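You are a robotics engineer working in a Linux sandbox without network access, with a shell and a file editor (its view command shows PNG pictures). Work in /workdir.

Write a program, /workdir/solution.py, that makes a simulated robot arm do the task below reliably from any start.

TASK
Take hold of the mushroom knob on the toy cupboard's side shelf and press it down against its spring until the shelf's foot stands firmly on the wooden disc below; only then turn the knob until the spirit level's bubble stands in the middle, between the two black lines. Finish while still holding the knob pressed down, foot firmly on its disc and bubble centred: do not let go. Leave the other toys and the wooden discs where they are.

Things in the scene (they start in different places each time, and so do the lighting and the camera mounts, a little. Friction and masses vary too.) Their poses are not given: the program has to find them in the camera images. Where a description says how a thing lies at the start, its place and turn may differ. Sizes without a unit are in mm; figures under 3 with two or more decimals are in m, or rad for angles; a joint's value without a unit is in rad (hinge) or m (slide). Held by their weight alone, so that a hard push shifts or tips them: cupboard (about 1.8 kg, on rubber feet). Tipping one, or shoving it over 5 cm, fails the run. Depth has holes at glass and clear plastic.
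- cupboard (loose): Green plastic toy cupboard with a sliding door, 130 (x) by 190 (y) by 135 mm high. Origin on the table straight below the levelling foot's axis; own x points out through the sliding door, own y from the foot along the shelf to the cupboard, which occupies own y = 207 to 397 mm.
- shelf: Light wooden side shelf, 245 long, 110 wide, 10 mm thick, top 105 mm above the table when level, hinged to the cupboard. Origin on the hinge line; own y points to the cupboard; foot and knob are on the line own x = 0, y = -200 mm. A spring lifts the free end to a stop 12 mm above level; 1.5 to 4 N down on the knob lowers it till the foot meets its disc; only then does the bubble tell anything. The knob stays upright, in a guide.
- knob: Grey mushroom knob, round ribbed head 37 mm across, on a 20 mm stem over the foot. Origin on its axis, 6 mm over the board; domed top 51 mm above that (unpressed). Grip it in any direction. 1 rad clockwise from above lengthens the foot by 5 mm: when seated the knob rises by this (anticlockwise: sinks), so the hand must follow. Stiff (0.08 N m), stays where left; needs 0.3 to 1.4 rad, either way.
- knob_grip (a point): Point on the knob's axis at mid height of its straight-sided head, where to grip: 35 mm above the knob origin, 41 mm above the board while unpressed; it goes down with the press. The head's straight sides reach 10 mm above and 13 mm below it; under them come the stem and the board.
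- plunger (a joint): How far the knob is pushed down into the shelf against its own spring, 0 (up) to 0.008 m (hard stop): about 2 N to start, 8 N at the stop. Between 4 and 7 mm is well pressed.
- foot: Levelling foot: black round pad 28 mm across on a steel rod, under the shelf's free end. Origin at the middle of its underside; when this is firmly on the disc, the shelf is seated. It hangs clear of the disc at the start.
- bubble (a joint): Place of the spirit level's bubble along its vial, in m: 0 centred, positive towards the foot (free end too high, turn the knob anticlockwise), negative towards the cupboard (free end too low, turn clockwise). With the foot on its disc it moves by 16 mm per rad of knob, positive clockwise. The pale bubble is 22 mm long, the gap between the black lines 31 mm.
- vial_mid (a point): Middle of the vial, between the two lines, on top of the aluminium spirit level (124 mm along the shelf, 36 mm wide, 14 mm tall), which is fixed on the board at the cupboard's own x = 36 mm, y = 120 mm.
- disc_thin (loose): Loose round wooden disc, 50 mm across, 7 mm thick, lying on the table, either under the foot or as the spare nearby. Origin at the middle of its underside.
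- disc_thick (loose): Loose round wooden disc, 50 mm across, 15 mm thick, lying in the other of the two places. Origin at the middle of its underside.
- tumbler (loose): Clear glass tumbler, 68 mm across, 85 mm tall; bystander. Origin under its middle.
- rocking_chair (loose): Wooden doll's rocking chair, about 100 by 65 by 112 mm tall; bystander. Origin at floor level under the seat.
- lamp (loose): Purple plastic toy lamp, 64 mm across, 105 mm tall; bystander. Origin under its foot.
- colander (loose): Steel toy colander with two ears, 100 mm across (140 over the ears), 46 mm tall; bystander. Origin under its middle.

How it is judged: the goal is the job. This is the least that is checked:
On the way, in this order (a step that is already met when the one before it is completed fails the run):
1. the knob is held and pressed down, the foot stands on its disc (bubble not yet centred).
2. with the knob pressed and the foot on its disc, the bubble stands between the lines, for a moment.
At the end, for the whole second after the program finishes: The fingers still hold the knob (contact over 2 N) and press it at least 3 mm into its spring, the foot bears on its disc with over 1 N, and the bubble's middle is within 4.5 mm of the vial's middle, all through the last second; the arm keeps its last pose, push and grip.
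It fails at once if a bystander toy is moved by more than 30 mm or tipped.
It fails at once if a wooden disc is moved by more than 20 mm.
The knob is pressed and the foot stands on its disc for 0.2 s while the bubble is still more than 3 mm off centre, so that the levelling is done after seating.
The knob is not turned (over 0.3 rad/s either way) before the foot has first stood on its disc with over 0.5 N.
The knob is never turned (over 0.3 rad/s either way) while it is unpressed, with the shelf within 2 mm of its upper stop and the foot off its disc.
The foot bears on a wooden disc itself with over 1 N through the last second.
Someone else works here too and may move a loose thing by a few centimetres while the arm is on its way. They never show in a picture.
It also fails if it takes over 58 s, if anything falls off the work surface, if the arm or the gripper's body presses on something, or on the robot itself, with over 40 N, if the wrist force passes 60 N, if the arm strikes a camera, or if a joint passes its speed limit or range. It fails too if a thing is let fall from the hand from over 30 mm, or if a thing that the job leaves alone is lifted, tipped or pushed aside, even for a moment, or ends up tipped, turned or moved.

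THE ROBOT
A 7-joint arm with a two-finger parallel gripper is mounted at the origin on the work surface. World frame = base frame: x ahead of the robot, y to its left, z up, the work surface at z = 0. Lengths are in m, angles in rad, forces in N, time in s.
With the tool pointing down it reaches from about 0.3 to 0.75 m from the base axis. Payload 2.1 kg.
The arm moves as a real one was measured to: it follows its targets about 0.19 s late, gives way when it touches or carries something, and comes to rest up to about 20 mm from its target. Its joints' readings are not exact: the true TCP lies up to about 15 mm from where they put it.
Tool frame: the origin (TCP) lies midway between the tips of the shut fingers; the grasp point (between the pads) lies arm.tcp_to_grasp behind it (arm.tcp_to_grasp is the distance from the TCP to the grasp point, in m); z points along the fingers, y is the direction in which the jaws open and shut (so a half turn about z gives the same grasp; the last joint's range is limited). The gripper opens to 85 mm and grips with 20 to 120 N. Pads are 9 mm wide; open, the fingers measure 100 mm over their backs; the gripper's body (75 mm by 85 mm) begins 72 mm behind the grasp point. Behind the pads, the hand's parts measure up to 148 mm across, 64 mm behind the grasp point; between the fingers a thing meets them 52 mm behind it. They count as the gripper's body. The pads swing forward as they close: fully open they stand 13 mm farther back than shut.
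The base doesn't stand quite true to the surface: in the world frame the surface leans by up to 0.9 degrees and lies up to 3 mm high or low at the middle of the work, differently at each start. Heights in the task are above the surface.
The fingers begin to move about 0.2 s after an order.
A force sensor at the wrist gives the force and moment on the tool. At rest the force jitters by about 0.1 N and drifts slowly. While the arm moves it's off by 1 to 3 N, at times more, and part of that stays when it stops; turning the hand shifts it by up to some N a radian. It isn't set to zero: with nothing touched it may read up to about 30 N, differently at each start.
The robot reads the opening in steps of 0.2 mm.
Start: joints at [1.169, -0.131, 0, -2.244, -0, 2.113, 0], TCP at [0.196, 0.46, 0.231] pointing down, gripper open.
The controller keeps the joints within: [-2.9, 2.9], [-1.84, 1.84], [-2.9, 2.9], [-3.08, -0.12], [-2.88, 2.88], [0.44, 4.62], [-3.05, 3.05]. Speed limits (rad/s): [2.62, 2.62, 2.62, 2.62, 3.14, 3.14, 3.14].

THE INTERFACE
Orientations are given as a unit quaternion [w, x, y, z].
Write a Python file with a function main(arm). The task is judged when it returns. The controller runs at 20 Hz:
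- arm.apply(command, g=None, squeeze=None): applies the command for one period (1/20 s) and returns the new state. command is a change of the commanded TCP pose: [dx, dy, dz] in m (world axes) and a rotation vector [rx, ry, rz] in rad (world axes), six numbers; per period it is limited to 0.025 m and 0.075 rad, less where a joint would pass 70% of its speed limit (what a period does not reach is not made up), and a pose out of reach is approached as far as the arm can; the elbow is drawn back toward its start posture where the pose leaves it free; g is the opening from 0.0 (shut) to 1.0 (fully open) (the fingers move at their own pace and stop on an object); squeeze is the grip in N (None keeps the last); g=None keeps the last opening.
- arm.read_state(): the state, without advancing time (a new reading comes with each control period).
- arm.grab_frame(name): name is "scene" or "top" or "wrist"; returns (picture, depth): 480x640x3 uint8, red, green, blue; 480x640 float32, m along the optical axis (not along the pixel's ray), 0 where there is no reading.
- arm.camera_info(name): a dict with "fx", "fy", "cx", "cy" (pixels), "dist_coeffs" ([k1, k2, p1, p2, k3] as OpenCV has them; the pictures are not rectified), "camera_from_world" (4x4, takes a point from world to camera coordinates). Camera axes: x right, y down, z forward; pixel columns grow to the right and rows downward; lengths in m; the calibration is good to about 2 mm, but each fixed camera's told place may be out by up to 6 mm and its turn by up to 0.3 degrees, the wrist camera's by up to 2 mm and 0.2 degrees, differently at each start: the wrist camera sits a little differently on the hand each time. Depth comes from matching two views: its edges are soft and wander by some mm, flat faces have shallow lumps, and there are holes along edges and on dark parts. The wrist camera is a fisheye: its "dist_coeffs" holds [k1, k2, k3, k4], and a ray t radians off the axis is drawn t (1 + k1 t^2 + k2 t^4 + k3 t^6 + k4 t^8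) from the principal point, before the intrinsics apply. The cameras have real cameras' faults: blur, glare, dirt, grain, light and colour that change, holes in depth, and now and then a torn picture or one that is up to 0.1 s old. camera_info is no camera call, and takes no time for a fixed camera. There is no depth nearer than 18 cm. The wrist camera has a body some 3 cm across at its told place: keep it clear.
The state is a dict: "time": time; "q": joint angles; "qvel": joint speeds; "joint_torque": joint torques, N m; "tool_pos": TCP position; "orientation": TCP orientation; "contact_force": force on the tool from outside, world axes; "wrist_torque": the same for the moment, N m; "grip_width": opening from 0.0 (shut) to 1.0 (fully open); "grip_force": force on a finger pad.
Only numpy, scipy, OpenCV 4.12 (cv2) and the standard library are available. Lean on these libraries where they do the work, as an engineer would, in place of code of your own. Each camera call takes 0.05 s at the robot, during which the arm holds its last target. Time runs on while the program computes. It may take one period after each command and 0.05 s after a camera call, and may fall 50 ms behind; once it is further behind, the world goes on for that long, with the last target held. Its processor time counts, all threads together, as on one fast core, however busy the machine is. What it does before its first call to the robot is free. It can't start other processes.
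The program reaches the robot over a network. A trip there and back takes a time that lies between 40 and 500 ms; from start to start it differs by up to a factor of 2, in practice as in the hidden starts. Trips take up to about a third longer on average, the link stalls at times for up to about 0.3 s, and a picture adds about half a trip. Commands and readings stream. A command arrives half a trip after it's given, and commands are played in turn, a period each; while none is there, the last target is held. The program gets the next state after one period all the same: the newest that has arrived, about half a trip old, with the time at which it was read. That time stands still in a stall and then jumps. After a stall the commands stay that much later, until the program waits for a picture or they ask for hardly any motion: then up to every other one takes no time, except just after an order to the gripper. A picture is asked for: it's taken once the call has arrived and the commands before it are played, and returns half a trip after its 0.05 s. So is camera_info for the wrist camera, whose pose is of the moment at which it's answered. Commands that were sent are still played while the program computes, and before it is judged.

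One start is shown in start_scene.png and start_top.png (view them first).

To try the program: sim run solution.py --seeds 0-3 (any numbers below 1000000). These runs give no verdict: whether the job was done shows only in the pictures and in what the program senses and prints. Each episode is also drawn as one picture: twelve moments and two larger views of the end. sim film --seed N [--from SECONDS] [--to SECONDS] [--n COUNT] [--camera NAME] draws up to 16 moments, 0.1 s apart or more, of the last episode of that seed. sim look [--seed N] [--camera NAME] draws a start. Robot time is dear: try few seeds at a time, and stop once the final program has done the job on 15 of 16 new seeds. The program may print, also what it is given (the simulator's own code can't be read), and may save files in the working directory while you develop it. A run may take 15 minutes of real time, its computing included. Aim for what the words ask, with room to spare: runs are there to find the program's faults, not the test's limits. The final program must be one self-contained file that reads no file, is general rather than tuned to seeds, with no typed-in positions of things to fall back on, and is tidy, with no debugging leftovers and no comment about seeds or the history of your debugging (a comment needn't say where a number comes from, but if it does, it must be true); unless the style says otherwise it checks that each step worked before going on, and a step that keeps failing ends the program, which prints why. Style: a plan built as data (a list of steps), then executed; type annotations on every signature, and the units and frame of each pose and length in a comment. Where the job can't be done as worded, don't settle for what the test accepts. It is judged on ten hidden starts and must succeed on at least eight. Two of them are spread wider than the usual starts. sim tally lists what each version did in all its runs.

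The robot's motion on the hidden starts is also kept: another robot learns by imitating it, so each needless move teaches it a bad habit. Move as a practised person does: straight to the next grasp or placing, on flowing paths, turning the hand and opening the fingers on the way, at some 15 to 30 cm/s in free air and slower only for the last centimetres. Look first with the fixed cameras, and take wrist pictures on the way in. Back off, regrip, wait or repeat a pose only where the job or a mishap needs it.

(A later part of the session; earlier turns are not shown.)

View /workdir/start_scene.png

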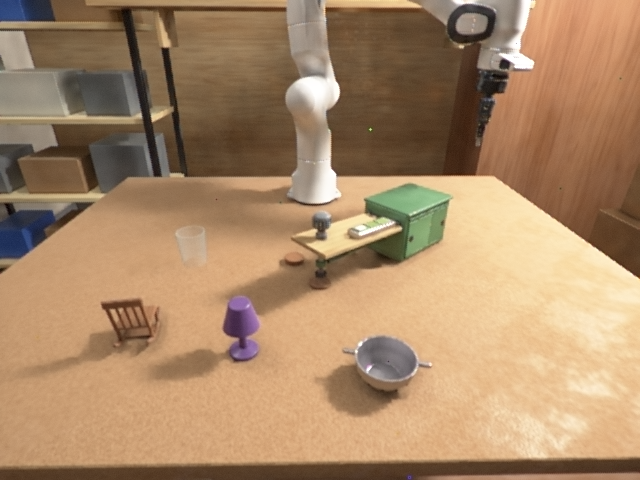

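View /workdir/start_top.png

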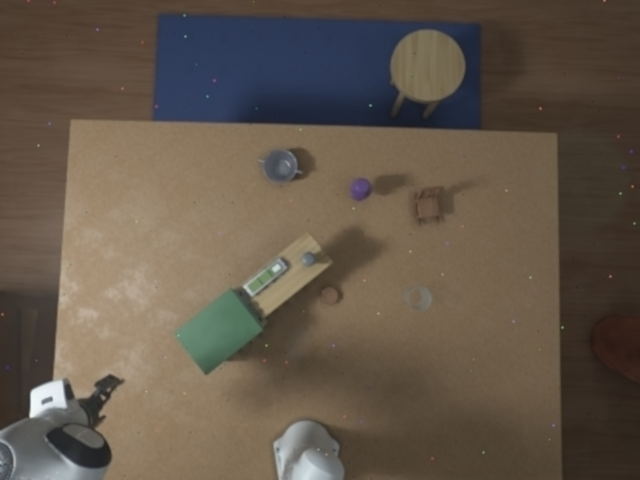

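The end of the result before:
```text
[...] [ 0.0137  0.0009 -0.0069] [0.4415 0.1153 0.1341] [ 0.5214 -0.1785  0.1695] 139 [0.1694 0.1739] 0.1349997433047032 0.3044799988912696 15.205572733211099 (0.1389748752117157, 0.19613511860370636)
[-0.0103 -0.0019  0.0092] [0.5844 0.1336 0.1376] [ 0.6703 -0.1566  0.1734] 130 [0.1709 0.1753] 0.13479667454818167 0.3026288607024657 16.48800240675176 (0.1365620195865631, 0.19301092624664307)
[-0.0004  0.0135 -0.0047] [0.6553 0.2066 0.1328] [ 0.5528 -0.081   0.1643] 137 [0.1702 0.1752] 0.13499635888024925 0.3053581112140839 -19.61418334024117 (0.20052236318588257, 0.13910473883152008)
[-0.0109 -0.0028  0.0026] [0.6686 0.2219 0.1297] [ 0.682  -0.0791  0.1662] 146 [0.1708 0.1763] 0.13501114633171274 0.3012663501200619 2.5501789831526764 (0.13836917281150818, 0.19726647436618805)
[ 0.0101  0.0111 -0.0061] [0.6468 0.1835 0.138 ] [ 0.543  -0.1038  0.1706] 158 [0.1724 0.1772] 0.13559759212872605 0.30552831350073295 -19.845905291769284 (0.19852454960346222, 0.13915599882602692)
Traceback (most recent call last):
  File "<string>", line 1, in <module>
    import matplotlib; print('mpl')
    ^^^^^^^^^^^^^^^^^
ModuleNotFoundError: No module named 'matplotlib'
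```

```bash
cd /workdir; cat > exp_body.py <<'E'
import pickle, os
def main(arm):
    L=[];F=[]
    try: run(arm,L,F)
    finally: pickle.dump((L,F),open(f'data/e{len(os.listdir("data"))}.pkl','wb'))
def run(arm,L,F):
    s=arm.read_state()
    C={'p':np.array([.196,.46,.231]),'R':Rot.from_quat(s['orientation'],scalar_first=True),'tag':'', 's':s}
    def step(dp=np.zeros(3),dr=np.zeros(3),g=None,sq=None):
        s=arm.apply(np.r_[dp,dr],g,sq); C['p']=C['p']+dp; C['R']=Rot.from_rotvec(dr)*C['R']; C['s']=s
        L.append(dict(s,cmd=C['p'].copy(),cyaw=C['R'].as_euler('zyx')[0],tag=C['tag'])); return s
    def move(dp,dr,T,tag,g=None):
        C['tag']=tag;n=int(T*20);u=np.linspace(0,1,n+1);w=np.diff(u**3*(10-15*u+6*u*u))
        for x in w: step(np.array(dp)*x,np.array(dr)*x,g)
    def wait(T,g=None,sq=None):
        for i in range(int(T*20)): step(g=g,sq=sq)
    def pic(n):
        f=arm.grab_frame(n);i=arm.camera_info(n);F.append((n,C['tag'],f,i,arm.read_state()));return f,i
    f,i=pic('top');pic('scene')
    P,h,c,cc,kn,m,mc=locate(*f,i)
    v=cc-kn;yaw=np.arctan2(v[1],v[0])
    camdir=max(yaw,np.arctan2(kn[1],kn[0])+np.pi-1.45)
    dy=camdir-(1.169+np.pi)
    move(kn+[0,0,.06]-C['p'],[0,0,dy],3.2,'go');pic('wrist');wait(1);f,i=pic('wrist')
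    def knob(f,i,kn):
        P=cloud(f[1],i,True);m=(f[1]>0)&(np.linalg.norm(P[...,:2]-kn[:2],axis=-1)<.05)
        z=np.percentile(P[m][:,2],97);m&=(P[...,2]>z-.008)
        return np.r_[P[m][:,:2].mean(0),z]
    k2=knob(f,i,kn);print(kn,k2,C['s']['tool_pos'],C['p'])
    move(k2+[0,0,.015]-C['s']['tool_pos'],[0,0,0],1,'near');wait(1);f,i=pic('wrist')
    k3=knob(f,i,k2);print(k3,C['s']['tool_pos'],C['p'])
    tg=k3-[0,0,.016+.0187-.004]
    move(tg-C['s']['tool_pos'],[0,0,0],1,'down');wait(.5);C['tag']='servo'
    for j in range(40): step((tg-C['s']['tool_pos'])*.08)
    print(tg,C['s']['tool_pos'],C['p']);pic('wrist')
    C['tag']='close';wait(1.5,0,30);pic('wrist');pic('scene')
    f0=C['s']['contact_force'].copy();C['tag']='press'
    for j in range(160):
        s=step(np.array([0,0,-.0004]))
        if j%25==24:pic('wrist')
        if s['contact_force'][2]-f0[2]>11:break
    wait(.5);pic('wrist');pic('scene');C['tag']='back'
    for j in range(60):
        s=step(np.array([0,0,.0004]))
        if s['contact_force'][2]-f0[2]<6.5:break
    wait(.5);pic('wrist');pic('scene')
    move([0,0,.0035],[0,0,-.7],1.5,'cw');wait(.7);pic('wrist');pic('scene')
    move([0,0,-.007],[0,0,1.4],2.5,'ccw');wait(.7);pic('wrist');pic('scene')
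E
cat geo.py exp_body.py > exp.py; sim run exp.py --seeds 0-1; ls data pics
```

```text
seed 0: ran (32.75 s, 0.17 s of it while the program computed)
  peaks (forces smoothed over 0.04 s; joint_speed as a share of its limit): {'wrist_N': 12.39, 'joint_speed': 0.32}
  printed:
    [ 0.62019882 -0.00337203  0.17538433] [ 0.62450851 -0.00831103  0.18461132] [ 0.6199549  -0.00335169  0.22804458] [ 0.62019882 -0.00337203  0.23538433]
    [ 0.62401821 -0.0084119   0.1844893 ] [ 0.61922776 -0.00725461  0.2018947 ] [ 0.62475243 -0.00833137  0.20695106]
    [ 0.62401821 -0.0084119   0.1537893 ] [ 0.62549696 -0.00844531  0.15179973] [ 0.62210056 -0.00900116  0.16046371]
seed 1: ran (33.77 s, 0.28 s of it while the program computed)
  peaks (forces smoothed over 0.04 s; joint_speed as a share of its limit): {'wrist_N': 12.66, 'joint_speed': 0.32}
  printed:
    [ 0.5778373  -0.11963152  0.16408641] [ 0.58767171 -0.13408507  0.18090569] [ 0.57717876 -0.12068583  0.21685722] [ 0.5778373  -0.11963152  0.22408641]
    [ 0.58793324 -0.13457982  0.18084087] [ 0.58168498 -0.12977664  0.19788132] [ 0.58833024 -0.13303076  0.20313489]
    [ 0.58793324 -0.13457982  0.15014087] [ 0.58902414 -0.1348493   0.14898234] [ 0.58519623 -0.13499605  0.15759435]
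seed 0 drawn, picture: /workdir/pics/film_10_0.png
seed 1 drawn, picture: /workdir/pics/film_10_1.png
2 run
data:
e8.pkl
e9.pkl
s0.pkl
s1.pkl
s2.pkl
s3.pkl
s4.pkl
s5.pkl
s6.pkl
s7.pkl

pics:
film_10_0.png
film_10_1.png
```

View /workdir/pics/film_10_0.png

```bash
cd /workdir; cat > dump.py <<'E'
import pickle,sys,numpy as np,cv2
from scipy.spatial.transform import Rotation as Rot
np.set_printoptions(precision=1,suppress=True,linewidth=200,floatmode='fixed')
L,F=pickle.load(open(sys.argv[1],'rb'))
f0=L[0]['contact_force'];t0=L[0]['wrist_torque'];pt=''
for i,s in enumerate(L):
    if s['tag']=='close' and pt!='close': f0=s['contact_force'];t0=s['wrist_torque'];print('tare')
    pt=s['tag']
    if i%int(sys.argv[2]): continue
    R=Rot.from_quat(s['orientation'],scalar_first=True).as_matrix()
    print(f"{s['time']:5.2f} {s['tag']:6}",s['cmd']*1e3,s['tool_pos']*1e3,s['contact_force']-f0,(s['wrist_torque']-t0)*100,f"yaw {np.arctan2(R[1,0],R[0,0]):.3f} {-s['cyaw']:.3f}",np.degrees(R[:2,2]),f"{s['grip_width']*85:.1f} {s['grip_force']:.0f}")
E
python3 dump.py data/e8.pkl 4; python3 - <<'E'
import pickle,cv2,numpy as np
L,F=pickle.load(open('/workdir/data/e8.pkl','rb'))
W=[f for f in F if f[0]=='wrist'];print([w[1] for w in W])
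W=W[1:5]+W[-5:]
I=[w[2][0][...,::-1] for w in W]
cv2.imwrite('/workdir/a.png',np.vstack([np.hstack(I[i:i+3]) for i in (0,3,6)]))
E
```

View /workdir/a.png

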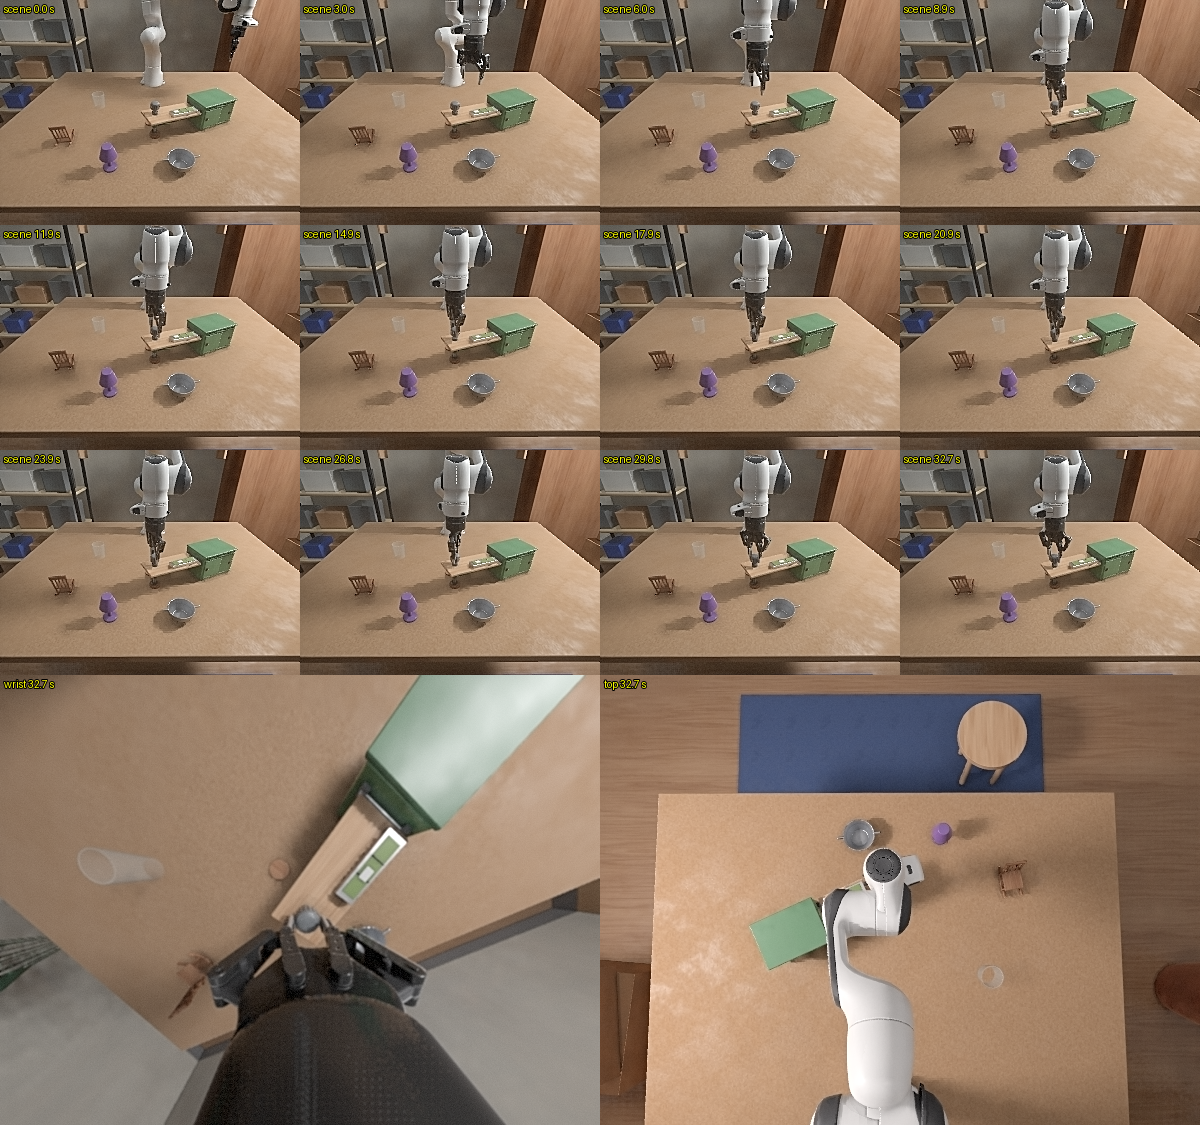

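```text
 0.49 go     [196.0 460.0 231.0] [195.3 459.7 228.3] [0.0 0.0 0.0] [0.0 0.0 0.0] yaw 1.169 1.169 [-0.1 -0.3] 84.9 0
 0.68 go     [197.8 458.0 231.0] [195.3 459.7 228.3] [ 0.0 -0.2  0.2] [ 0.9  1.4 -0.2] yaw 1.169 1.159 [-0.1 -0.3] 84.9 0
 0.89 go     [205.4 449.7 231.1] [195.7 459.6 228.3] [-0.1 -0.1  0.1] [ 2.5  1.5 -0.1] yaw 1.168 1.117 [-0.1 -0.3] 84.9 0
 1.07 go     [221.6 432.0 231.3] [199.9 457.4 227.9] [-0.6  0.5  0.2] [3.6 4.3 0.2] yaw 1.156 1.029 [-0.2 -0.3] 84.9 0
 1.29 go     [247.2 404.1 231.5] [214.5 446.4 224.9] [-0.9  0.2 -0.1] [5.7 4.6 0.6] yaw 1.089 0.889 [-0.5 -0.6] 84.9 0
 1.48 go     [281.8 366.3 231.9] [236.2 425.8 223.7] [-0.1  0.7  0.2] [ 4.4  4.7 -0.7] yaw 0.977 0.700 [-0.8 -0.7] 84.9 0
 1.69 go     [323.8 320.4 232.3] [270.2 390.5 224.9] [-0.1  0.0 -0.5] [0.6 7.0 3.5] yaw 0.803 0.470 [-0.9 -0.6] 84.9 0
 1.88 go     [371.0 268.8 232.8] [308.9 347.9 226.3] [ 0.6 -0.1 -0.2] [-2.1  7.8  2.8] yaw 0.601 0.212 [-0.8 -0.5] 84.9 0
 2.08 go     [420.5 214.7 233.3] [354.0 296.2 227.6] [ 0.4 -0.2  0.2] [-4.3  9.6  5.9] yaw 0.357 -0.059 [-0.7 -0.3] 84.9 0
 2.28 go     [469.2 161.5 233.8] [396.2 238.1 227.3] [1.4 0.3 0.1] [-7.3 13.7  9.8] yaw 0.093 -0.326 [-0.9  0.0] 84.9 0
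 2.49 go     [514.2 112.4 234.3] [440.5 179.3 231.2] [-0.3 -1.0 -0.4] [-10.5  22.0  14.1] yaw -0.186 -0.571 [-0.5  0.5] 84.9 0
 2.69 go     [552.8  70.3 234.7] [486.1 126.3 233.4] [ 0.3 -1.2  0.0] [-8.0 26.5 18.0] yaw -0.437 -0.782 [0.3 0.1] 84.9 0
 2.89 go     [583.0  37.3 235.0] [528.7  82.0 232.6] [ 0.7 -2.4  0.6] [-3.2 29.1 22.0] yaw -0.663 -0.948 [ 0.8 -0.1] 84.9 0
 3.08 go     [603.8  14.5 235.2] [563.3  47.0 230.9] [ 1.3 -0.7  0.5] [ 0.1 32.9 25.8] yaw -0.843 -1.062 [ 1.1 -0.2] 84.9 0
 3.28 go     [615.5   1.7 235.3] [589.5  19.7 229.9] [ 1.0 -1.8 -0.1] [ 4.2 32.1 26.4] yaw -0.983 -1.126 [ 0.9 -0.5] 84.9 0
 3.49 go     [619.8  -2.9 235.4] [607.2   0.9 229.3] [ 0.6 -1.3 -0.2] [ 5.4 31.3 26.9] yaw -1.075 -1.149 [ 0.8 -0.7] 84.9 0
 4.00 go     [620.2  -3.4 235.4] [619.0  -6.9 228.8] [-0.0 -1.2  0.0] [10.0 35.6 27.1] yaw -1.130 -1.151 [ 0.7 -0.8] 84.9 0
 4.20 go     [620.2  -3.4 235.4] [619.1  -6.5 229.0] [ 0.3 -1.3  0.2] [10.1 34.4 27.7] yaw -1.131 -1.151 [ 0.7 -0.7] 84.9 0
 4.40 go     [620.2  -3.4 235.4] [619.3  -5.5 228.7] [ 0.0 -1.3 -0.1] [ 9.2 35.4 27.0] yaw -1.131 -1.151 [ 0.7 -0.5] 84.9 0
 4.60 go     [620.2  -3.4 235.4] [619.6  -4.8 228.4] [ 0.4 -1.3  0.0] [ 6.9 33.5 27.3] yaw -1.132 -1.151 [ 0.6 -0.3] 84.9 0
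 4.79 go     [620.2  -3.4 235.4] [619.8  -4.0 228.2] [ 0.2 -1.6 -0.1] [ 7.2 35.0 26.3] yaw -1.133 -1.151 [ 0.6 -0.0] 84.9 0
 5.38 near   [620.2  -3.4 235.4] [620.2  -2.4 227.8] [ 0.2 -1.4  0.1] [ 4.0 33.1 26.7] yaw -1.135 -1.151 [0.6 0.4] 84.9 0
 5.58 near   [620.7  -3.9 232.4] [620.3  -2.3 227.8] [ 0.3 -1.5 -0.1] [ 3.4 34.4 25.9] yaw -1.135 -1.151 [0.6 0.4] 84.9 0
 5.78 near   [622.1  -5.4 223.8] [620.2  -2.2 227.5] [ 0.3 -1.6  0.2] [ 3.7 35.4 26.3] yaw -1.135 -1.151 [0.6 0.5] 84.9 0
 5.97 near   [623.7  -7.2 213.6] [619.6  -3.2 224.3] [ 0.4 -1.5  0.6] [ 5.6 32.1 26.1] yaw -1.136 -1.151 [0.3 0.5] 84.9 0
 6.17 near   [624.6  -8.2 207.7] [618.0  -5.2 215.3] [ 0.1 -1.5  0.5] [ 4.2 29.2 25.2] yaw -1.139 -1.151 [-0.5  0.5] 84.9 0
 6.38 near   [624.8  -8.3 207.0] [618.5  -6.8 206.0] [ 0.4 -1.5 -0.1] [ 5.3 27.2 24.1] yaw -1.140 -1.151 [-1.0  0.4] 84.9 0
 6.58 near   [624.8  -8.3 207.0] [619.1  -7.3 202.5] [ 0.2 -1.4 -0.2] [ 6.3 27.6 25.0] yaw -1.140 -1.151 [-1.1  0.4] 84.9 0
 6.77 near   [624.8  -8.3 207.0] [619.2  -7.2 202.3] [ 0.2 -1.4  0.0] [ 7.0 27.1 24.6] yaw -1.138 -1.151 [-1.1  0.4] 84.9 0
 6.97 near   [624.8  -8.3 207.0] [619.2  -7.2 202.1] [ 0.2 -1.2  0.1] [ 5.7 28.3 25.4] yaw -1.136 -1.151 [-1.1  0.4] 84.9 0
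 7.17 near   [624.8  -8.3 207.0] [619.2  -7.3 202.0] [ 0.2 -1.2  0.2] [ 5.3 27.1 26.0] yaw -1.136 -1.151 [-1.1  0.4] 84.9 0
 7.69 down   [624.8  -8.3 206.9] [619.2  -7.3 201.7] [ 0.6 -1.1 -0.0] [ 5.1 25.6 23.8] yaw -1.136 -1.151 [-1.1  0.5] 84.9 0
 7.89 down   [625.2  -8.5 202.0] [619.3  -7.3 201.7] [ 0.5 -1.3  0.0] [ 4.5 26.8 24.7] yaw -1.136 -1.151 [-1.1  0.4] 84.9 0
 8.10 down   [626.7  -8.8 187.4] [619.8  -7.2 201.5] [ 0.5 -1.0  0.5] [ 6.6 27.9 25.1] yaw -1.136 -1.151 [-1.0  0.5] 84.9 0
 8.29 down   [628.4  -9.2 170.2] [622.4  -7.6 195.0] [ 0.6 -1.4  0.5] [ 5.0 27.8 25.3] yaw -1.137 -1.151 [-0.8  0.5] 84.9 0
 8.50 down   [629.4  -9.5 160.1] [624.8  -8.3 176.3] [ 0.5 -1.2 -0.1] [ 5.2 27.3 24.6] yaw -1.137 -1.151 [-0.8  0.4] 84.9 0
 8.69 down   [629.5  -9.5 158.8] [626.2  -8.6 160.6] [ 0.2 -1.5 -0.4] [ 5.6 27.1 25.6] yaw -1.138 -1.151 [-1.0  0.3] 84.9 0
 8.89 down   [629.5  -9.5 158.8] [626.8  -8.7 154.7] [ 0.3 -1.4 -0.2] [ 5.7 27.2 25.7] yaw -1.138 -1.151 [-1.1  0.3] 84.9 0
 9.08 down   [629.5  -9.5 158.8] [627.0  -8.8 154.6] [-0.0 -1.5  0.0] [ 6.0 27.7 25.3] yaw -1.137 -1.151 [-1.1  0.4] 84.9 0
 9.28 servo  [628.8  -9.4 158.6] [627.0  -8.8 154.6] [ 0.2 -1.4  0.2] [ 6.4 28.4 23.9] yaw -1.137 -1.151 [-1.1  0.4] 84.9 0
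 9.45 servo  [627.9  -9.3 158.4] [627.0  -8.7 154.6] [ 0.2 -1.5  0.0] [ 4.6 27.5 27.1] yaw -1.137 -1.151 [-1.1  0.4] 84.9 0
 9.70 servo  [626.9  -9.2 158.2] [627.0  -8.6 154.5] [ 0.2 -1.6  0.2] [ 5.5 26.4 25.1] yaw -1.137 -1.151 [-1.1  0.4] 84.9 0
 9.89 servo  [626.0  -9.1 157.9] [626.9  -8.6 154.3] [ 0.0 -1.7  0.2] [ 5.1 26.6 24.8] yaw -1.137 -1.151 [-1.1  0.4] 84.9 0
10.09 servo  [625.1  -9.1 157.9] [626.5  -8.5 153.6] [ 0.2 -1.5  0.3] [ 6.7 27.7 23.7] yaw -1.137 -1.151 [-1.1  0.4] 84.9 0
10.28 servo  [624.3  -9.1 158.0] [626.1  -8.5 152.7] [ 0.5 -1.5  0.0] [ 4.9 25.8 25.6] yaw -1.137 -1.151 [-1.1  0.4] 84.9 0
10.49 servo  [623.7  -9.0 158.5] [625.8  -8.5 152.1] [ 0.3 -1.5  0.0] [ 5.7 27.4 25.8] yaw -1.137 -1.151 [-1.2  0.4] 84.9 0
10.68 servo  [623.2  -9.0 159.0] [625.6  -8.5 151.9] [ 0.5 -1.3  0.2] [ 5.8 26.4 25.2] yaw -1.137 -1.151 [-1.2  0.4] 84.9 0
10.89 servo  [622.7  -9.0 159.7] [625.5  -8.4 151.8] [ 0.3 -1.4  0.4] [ 5.4 25.6 25.5] yaw -1.137 -1.151 [-1.2  0.4] 84.9 0
11.09 servo  [622.2  -9.0 160.3] [625.5  -8.4 151.8] [ 0.4 -1.3  0.2] [ 5.6 26.8 24.9] yaw -1.137 -1.151 [-1.2  0.4] 84.9 0
tare
11.62 close  [622.1  -9.0 160.5] [625.3  -8.4 152.9] [-0.1  0.0 -0.1] [-0.9 -0.8  0.7] yaw -1.137 -1.151 [-1.1  0.4] 84.9 0
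11.82 close  [622.1  -9.0 160.5] [625.2  -8.4 152.9] [ 0.2 -0.1 -0.4] [-1.1 -2.5  0.5] yaw -1.137 -1.151 [-1.1  0.4] 79.1 0
12.03 close  [622.1  -9.0 160.5] [625.1  -8.4 152.8] [ 0.1 -0.1 -0.3] [ 0.1 -2.9 -0.2] yaw -1.137 -1.151 [-1.1  0.4] 48.0 0
12.22 close  [622.1  -9.0 160.5] [625.1  -8.4 153.6] [-0.9 -0.2  0.3] [-10.1  12.3   3.5] yaw -1.136 -1.151 [-1.0  0.4] 34.4 32
12.43 close  [622.1  -9.0 160.5] [624.9  -8.5 153.7] [ 0.0  0.2 -0.3] [  4.9 -15.7   3.1] yaw -1.136 -1.151 [-1.0  0.4] 34.4 32
12.62 close  [622.1  -9.0 160.5] [624.9  -8.5 153.7] [ 0.1  0.0 -0.0] [  1.7 -15.0   2.3] yaw -1.136 -1.151 [-1.0  0.4] 34.4 32
12.82 close  [622.1  -9.0 160.5] [624.9  -8.5 153.6] [ 0.0  0.0 -0.2] [  1.1 -15.3   3.6] yaw -1.136 -1.151 [-1.0  0.4] 34.4 32
13.53 press  [622.1  -9.0 160.1] [624.9  -8.5 153.6] [ 0.1 -0.1  0.2] [  1.9 -15.6   2.3] yaw -1.136 -1.151 [-1.1  0.4] 34.4 32
13.72 press  [622.1  -9.0 158.5] [624.9  -8.5 153.6] [-0.2 -0.1  0.1] [  1.6 -13.8   2.0] yaw -1.136 -1.151 [-1.0  0.4] 34.4 32
13.93 press  [622.1  -9.0 156.9] [625.0  -8.5 153.5] [-0.2 -0.1  1.2] [ 2.1 -5.9  3.1] yaw -1.136 -1.151 [-1.0  0.4] 34.4 32
14.12 press  [622.1  -9.0 155.3] [625.0  -8.6 153.3] [-0.5  0.1  1.8] [2.3 0.1 2.8] yaw -1.136 -1.151 [-1.0  0.4] 34.4 32
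14.32 press  [622.1  -9.0 153.7] [625.0  -8.6 152.7] [-0.4  0.0  2.1] [ 2.2 -1.2  3.1] yaw -1.136 -1.151 [-1.0  0.4] 34.4 32
14.53 press  [622.1  -9.0 152.1] [624.9  -8.6 151.8] [ 0.1 -0.2  2.2] [ 1.2 -4.3  3.0] yaw -1.136 -1.151 [-0.9  0.4] 34.4 32
14.72 press  [622.1  -9.0 150.5] [624.9  -8.5 150.9] [ 0.0 -0.3  1.9] [ 1.0 -8.3  3.5] yaw -1.136 -1.151 [-0.8  0.4] 34.4 32
15.23 press  [622.1  -9.0 148.9] [624.8  -8.5 149.6] [ 0.4 -0.5  2.1] [  1.9 -13.1   3.0] yaw -1.136 -1.151 [-0.7  0.4] 34.4 32
15.43 press  [622.1  -9.0 147.3] [624.8  -8.5 149.2] [ 0.4 -0.2  2.1] [  1.4 -13.9   2.0] yaw -1.136 -1.151 [-0.7  0.4] 34.4 32
15.63 press  [622.1  -9.0 145.7] [624.7  -8.5 148.3] [ 0.8 -0.2  2.2] [  1.8 -18.5   1.4] yaw -1.136 -1.151 [-0.6  0.4] 34.4 32
15.83 press  [622.1  -9.0 144.1] [624.6  -8.5 147.5] [0.9 0.0 2.4] [  0.2 -20.0   2.1] yaw -1.136 -1.151 [-0.5  0.4] 34.4 32
16.03 press  [622.1  -9.0 142.5] [624.6  -8.5 146.6] [ 1.0 -0.1  2.5] [  0.3 -23.9   3.1] yaw -1.136 -1.151 [-0.5  0.4] 34.4 32
16.23 press  [622.1  -9.0 140.9] [624.5  -8.5 145.8] [ 1.2 -0.1  2.5] [  0.4 -26.1   3.6] yaw -1.136 -1.151 [-0.4  0.4] 34.4 32
16.78 press  [622.1  -9.0 139.3] [624.5  -8.5 144.5] [ 1.1 -0.2  2.9] [  0.8 -26.5   1.8] yaw -1.136 -1.151 [-0.3  0.4] 34.4 32
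16.98 press  [622.1  -9.0 137.7] [624.5  -8.5 144.4] [ 1.5 -0.0  3.2] [  3.5 -28.5   1.7] yaw -1.136 -1.151 [-0.3  0.4] 34.4 32
17.18 press  [622.1  -9.0 136.1] [624.5  -8.5 143.8] [ 1.1 -0.1  3.5] [  1.4 -26.6   2.9] yaw -1.136 -1.151 [-0.2  0.4] 34.4 32
17.38 press  [622.1  -9.0 134.5] [624.5  -8.5 143.1] [ 1.3 -0.4  3.9] [  1.3 -22.9   3.3] yaw -1.136 -1.151 [-0.2  0.4] 34.4 32
17.59 press  [622.1  -9.0 132.9] [624.5  -8.5 142.4] [ 0.9 -0.2  4.2] [  0.4 -17.7   2.1] yaw -1.136 -1.151 [-0.2  0.4] 34.4 32
17.78 press  [622.1  -9.0 131.3] [624.5  -8.5 141.7] [ 0.7 -0.2  4.8] [  1.9 -13.5   4.3] yaw -1.136 -1.151 [-0.1  0.4] 34.4 32
18.28 press  [622.1  -9.0 129.7] [624.4  -8.5 140.5] [ 0.9 -0.1  5.7] [ 3.7 -5.3  2.8] yaw -1.136 -1.151 [-0.1  0.4] 34.4 32
18.50 press  [622.1  -9.0 128.1] [624.4  -8.5 140.4] [ 0.7 -0.3  6.1] [ 2.9 -5.9  1.7] yaw -1.136 -1.151 [-0.1  0.4] 34.4 32
18.70 press  [622.1  -9.0 126.5] [624.5  -8.5 140.1] [ 0.5 -0.2  7.4] [4.3 7.8 4.7] yaw -1.136 -1.151 [-0.1  0.4] 34.4 32
18.89 press  [622.1  -9.0 124.9] [624.5  -8.5 140.0] [ 0.2 -0.1  8.3] [ 2.4 17.9  4.3] yaw -1.136 -1.151 [-0.1  0.4] 34.4 32
19.09 press  [622.1  -9.0 123.3] [624.6  -8.6 140.0] [-0.2 -0.3  9.1] [ 3.6 28.6  4.4] yaw -1.136 -1.151 [-0.0  0.4] 34.4 32
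19.29 press  [622.1  -9.0 121.7] [624.6  -8.6 140.0] [-0.6 -0.3 10.2] [ 5.0 39.6  6.3] yaw -1.136 -1.151 [-0.0  0.4] 34.4 32
19.81 press  [622.1  -9.0 120.1] [624.7  -8.7 139.9] [-0.7 -0.0 12.1] [ 6.4 58.5  6.2] yaw -1.136 -1.151 [-0.0  0.4] 34.4 32
20.01 press  [622.1  -9.0 120.1] [624.7  -8.7 139.9] [-1.2 -0.1 12.3] [ 4.8 62.7  5.7] yaw -1.136 -1.151 [-0.0  0.4] 34.4 32
20.22 press  [622.1  -9.0 120.1] [624.7  -8.7 139.9] [-1.0 -0.1 12.5] [ 5.1 61.5  7.0] yaw -1.136 -1.151 [-0.0  0.4] 34.4 32
20.91 back   [622.1  -9.0 120.9] [624.7  -8.7 139.9] [-1.0  0.0 12.4] [ 4.7 60.5  6.6] yaw -1.136 -1.151 [-0.0  0.4] 34.4 32
21.11 back   [622.1  -9.0 122.5] [624.7  -8.7 139.9] [-1.0 -0.2 12.5] [ 6.1 61.8  7.3] yaw -1.136 -1.151 [0.0 0.4] 34.4 32
21.31 back   [622.1  -9.0 124.1] [624.7  -8.7 139.9] [-1.1 -0.1 12.2] [ 6.3 60.6  7.7] yaw -1.136 -1.151 [0.0 0.4] 34.4 32
21.51 back   [622.1  -9.0 125.7] [624.7  -8.7 139.9] [-1.1  0.0 12.4] [ 4.7 61.9  7.5] yaw -1.136 -1.151 [-0.0  0.4] 34.4 32
21.71 back   [622.1  -9.0 127.3] [624.7  -8.7 139.9] [-1.0 -0.0 12.0] [ 5.5 60.1  7.4] yaw -1.136 -1.151 [0.0 0.4] 34.4 32
21.90 back   [622.1  -9.0 128.9] [624.7  -8.7 139.9] [-1.0  0.1 11.4] [ 5.0 58.5  7.1] yaw -1.136 -1.151 [0.0 0.4] 34.4 32
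22.11 back   [622.1  -9.0 130.5] [624.7  -8.7 140.0] [-0.8 -0.0 10.6] [ 3.8 57.1  5.8] yaw -1.136 -1.151 [0.0 0.4] 34.4 32
22.15 back   [622.1  -9.0 132.1] [624.7  -8.7 140.0] [-1.0  0.1 10.4] [ 3.6 54.8  7.0] yaw -1.136 -1.151 [0.0 0.4] 34.4 32
22.51 back   [622.1  -9.0 133.7] [624.7  -8.7 140.0] [-0.7  0.1  9.8] [ 4.1 50.5  6.0] yaw -1.136 -1.151 [0.0 0.4] 34.4 32
22.71 back   [622.1  -9.0 135.3] [624.8  -8.7 140.0] [-0.5  0.1  9.0] [ 3.3 47.6  6.8] yaw -1.136 -1.151 [0.0 0.4] 34.4 32
22.91 back   [622.1  -9.0 136.9] [624.8  -8.7 140.1] [-0.6  0.1  8.2] [ 3.7 42.5  5.0] yaw -1.136 -1.151 [0.0 0.4] 34.4 32
23.12 back   [622.1  -9.0 138.5] [624.8  -8.7 140.1] [-0.3 -0.0  7.4] [ 3.4 39.0  5.8] yaw -1.136 -1.151 [0.0 0.4] 34.4 32
23.31 back   [622.1  -9.0 140.1] [624.8  -8.6 140.1] [-0.3  0.1  6.7] [ 1.0 32.7  5.4] yaw -1.136 -1.151 [0.0 0.4] 34.4 32
23.52 back   [622.1  -9.0 140.5] [624.8  -8.6 140.2] [-0.5  0.2  6.2] [ 1.3 34.4  4.8] yaw -1.136 -1.151 [0.0 0.4] 34.4 32
23.71 back   [622.1  -9.0 140.5] [625.0  -8.7 140.7] [-0.8 -0.3  5.8] [-1.2 44.7  5.5] yaw -1.136 -1.151 [0.1 0.4] 34.4 32
24.58 cw     [622.1  -9.0 140.5] [625.0  -8.8 141.0] [-0.7 -0.3  5.5] [-0.3 47.5  5.8] yaw -1.136 -1.151 [0.1 0.3] 34.4 32
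24.78 cw     [622.1  -9.0 140.6] [625.0  -8.8 141.0] [-1.0 -0.3  5.5] [-0.1 47.1  6.4] yaw -1.136 -1.176 [0.1 0.3] 34.4 32
24.98 cw     [622.1  -9.0 141.0] [625.0  -8.8 141.0] [-0.8 -0.4  5.6] [ 3.1 46.7 12.3] yaw -1.145 -1.265 [0.1 0.3] 34.4 32
25.18 cw     [622.1  -9.0 141.8] [625.1  -8.8 141.1] [-1.2 -0.3  5.5] [10.8 51.2 14.5] yaw -1.203 -1.415 [0.1 0.3] 34.4 32
25.38 cw     [622.1  -9.0 142.6] [625.2  -8.8 141.6] [-2.0  0.1  5.7] [19.8 67.6 15.5] yaw -1.323 -1.588 [0.2 0.3] 34.4 32
25.58 cw     [622.1  -9.0 143.4] [625.4  -8.9 142.2] [-1.5  0.2  5.5] [42.3 79.8 14.7] yaw -1.482 -1.737 [0.2 0.2] 34.4 32
25.78 cw     [622.1  -9.0 143.8] [625.5  -8.6 142.9] [-2.8  1.0  6.2] [57.3 91.6 17.4] yaw -1.641 -1.826 [ 0.2 -0.1] 34.4 32
25.98 cw     [622.1  -9.0 144.0] [625.5  -8.5 143.6] [-3.1  1.1  6.5] [70.0 87.9 14.6] yaw -1.757 -1.851 [ 0.3 -0.2] 34.4 32
26.19 cw     [622.1  -9.0 144.0] [625.5  -8.5 143.9] [-3.2  0.9  5.7] [74.6 86.6 14.3] yaw -1.812 -1.851 [ 0.3 -0.2] 34.4 32
26.38 cw     [622.1  -9.0 144.0] [625.5  -8.5 143.9] [-3.3  0.7  5.7] [74.2 86.5 15.3] yaw -1.823 -1.851 [ 0.3 -0.2] 34.4 32
26.59 cw     [622.1  -9.0 144.0] [625.5  -8.5 143.9] [-3.2  0.7  6.0] [75.3 86.1 14.1] yaw -1.825 -1.851 [ 0.3 -0.2] 34.4 32
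27.43 ccw    [622.1  -9.0 144.0] [625.5  -8.5 143.9] [-3.0  0.8  5.9] [74.4 87.1 13.8] yaw -1.826 -1.851 [ 0.3 -0.2] 34.4 32
27.62 ccw    [622.1  -9.0 143.9] [625.5  -8.5 143.9] [-3.0  0.7  6.0] [75.6 86.4 14.1] yaw -1.826 -1.839 [ 0.3 -0.2] 34.4 32
27.82 ccw    [622.1  -9.0 143.7] [625.5  -8.5 143.9] [-3.0  0.7  5.9] [73.2 86.3 14.2] yaw -1.826 -1.790 [ 0.3 -0.2] 34.4 32
28.02 ccw    [622.1  -9.0 143.2] [625.5  -7.9 143.9] [-3.0 -0.0  5.9] [36.7 84.8  4.7] yaw -1.819 -1.691 [ 0.3 -0.2] 34.4 32
28.23 ccw    [622.1  -9.0 142.4] [625.5  -7.9 143.8] [-2.1 -0.1  5.8] [34.1 52.4 -3.2] yaw -1.753 -1.543 [ 0.3 -0.1] 34.4 32
28.42 ccw    [622.1  -9.0 141.5] [625.5  -8.0 143.7] [-2.1 -0.3  5.9] [20.9 47.2 -3.1] yaw -1.636 -1.358 [0.3 0.2] 34.4 32
28.42 ccw    [622.1  -9.0 140.5] [625.5  -8.0 143.7] [-2.1 -0.3  5.9] [20.9 47.2 -3.1] yaw -1.636 -1.151 [0.3 0.2] 34.4 32
28.82 ccw    [622.1  -9.0 139.4] [625.4  -8.1 143.7] [-1.5 -0.4  4.5] [11.5 46.0 -4.0] yaw -1.433 -0.945 [0.3 0.2] 34.4 32
29.02 ccw    [622.1  -9.0 138.5] [625.4  -8.1 143.7] [-0.3  0.4  4.6] [ 4.9 34.8 -5.0] yaw -1.298 -0.759 [0.3 0.1] 34.4 32
29.23 ccw    [622.1  -9.0 137.8] [625.3  -8.5 143.6] [ 0.0 -0.9  3.4] [-0.9 15.2 -8.2] yaw -1.101 -0.611 [0.3 0.2] 34.4 32
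29.43 ccw    [622.1  -9.0 137.3] [625.1  -8.8 143.3] [ 1.0 -0.2  3.6] [-12.0  -6.1 -10.2] yaw -0.903 -0.512 [0.2 0.2] 34.4 32
29.62 ccw    [622.1  -9.0 137.0] [624.9  -9.0 142.5] [1.8 0.4 2.4] [-20.5 -32.0 -11.9] yaw -0.731 -0.463 [0.1 0.2] 34.4 32
29.83 ccw    [622.1  -9.0 137.0] [624.8  -9.1 142.0] [2.6 0.2 2.8] [-26.6 -50.1 -13.6] yaw -0.596 -0.451 [0.1 0.1] 34.4 31
30.02 ccw    [622.1  -9.0 137.0] [624.7  -9.2 141.7] [2.8 0.0 2.9] [-31.4 -60.0 -15.8] yaw -0.519 -0.451 [0.1 0.1] 34.4 31
30.15 ccw    [622.1  -9.0 137.0] [624.7  -9.2 141.7] [ 2.7 -0.1  3.0] [-33.0 -58.3 -16.6] yaw -0.492 -0.451 [0.1 0.1] 34.4 31
30.43 ccw    [622.1  -9.0 137.0] [624.7  -9.2 141.6] [ 3.0 -0.0  2.7] [-34.4 -61.6 -14.6] yaw -0.474 -0.451 [0.1 0.1] 34.4 31
['go', 'go', 'near', 'servo', 'close', 'press', 'press', 'press', 'press', 'press', 'back', 'cw', 'ccw']
```

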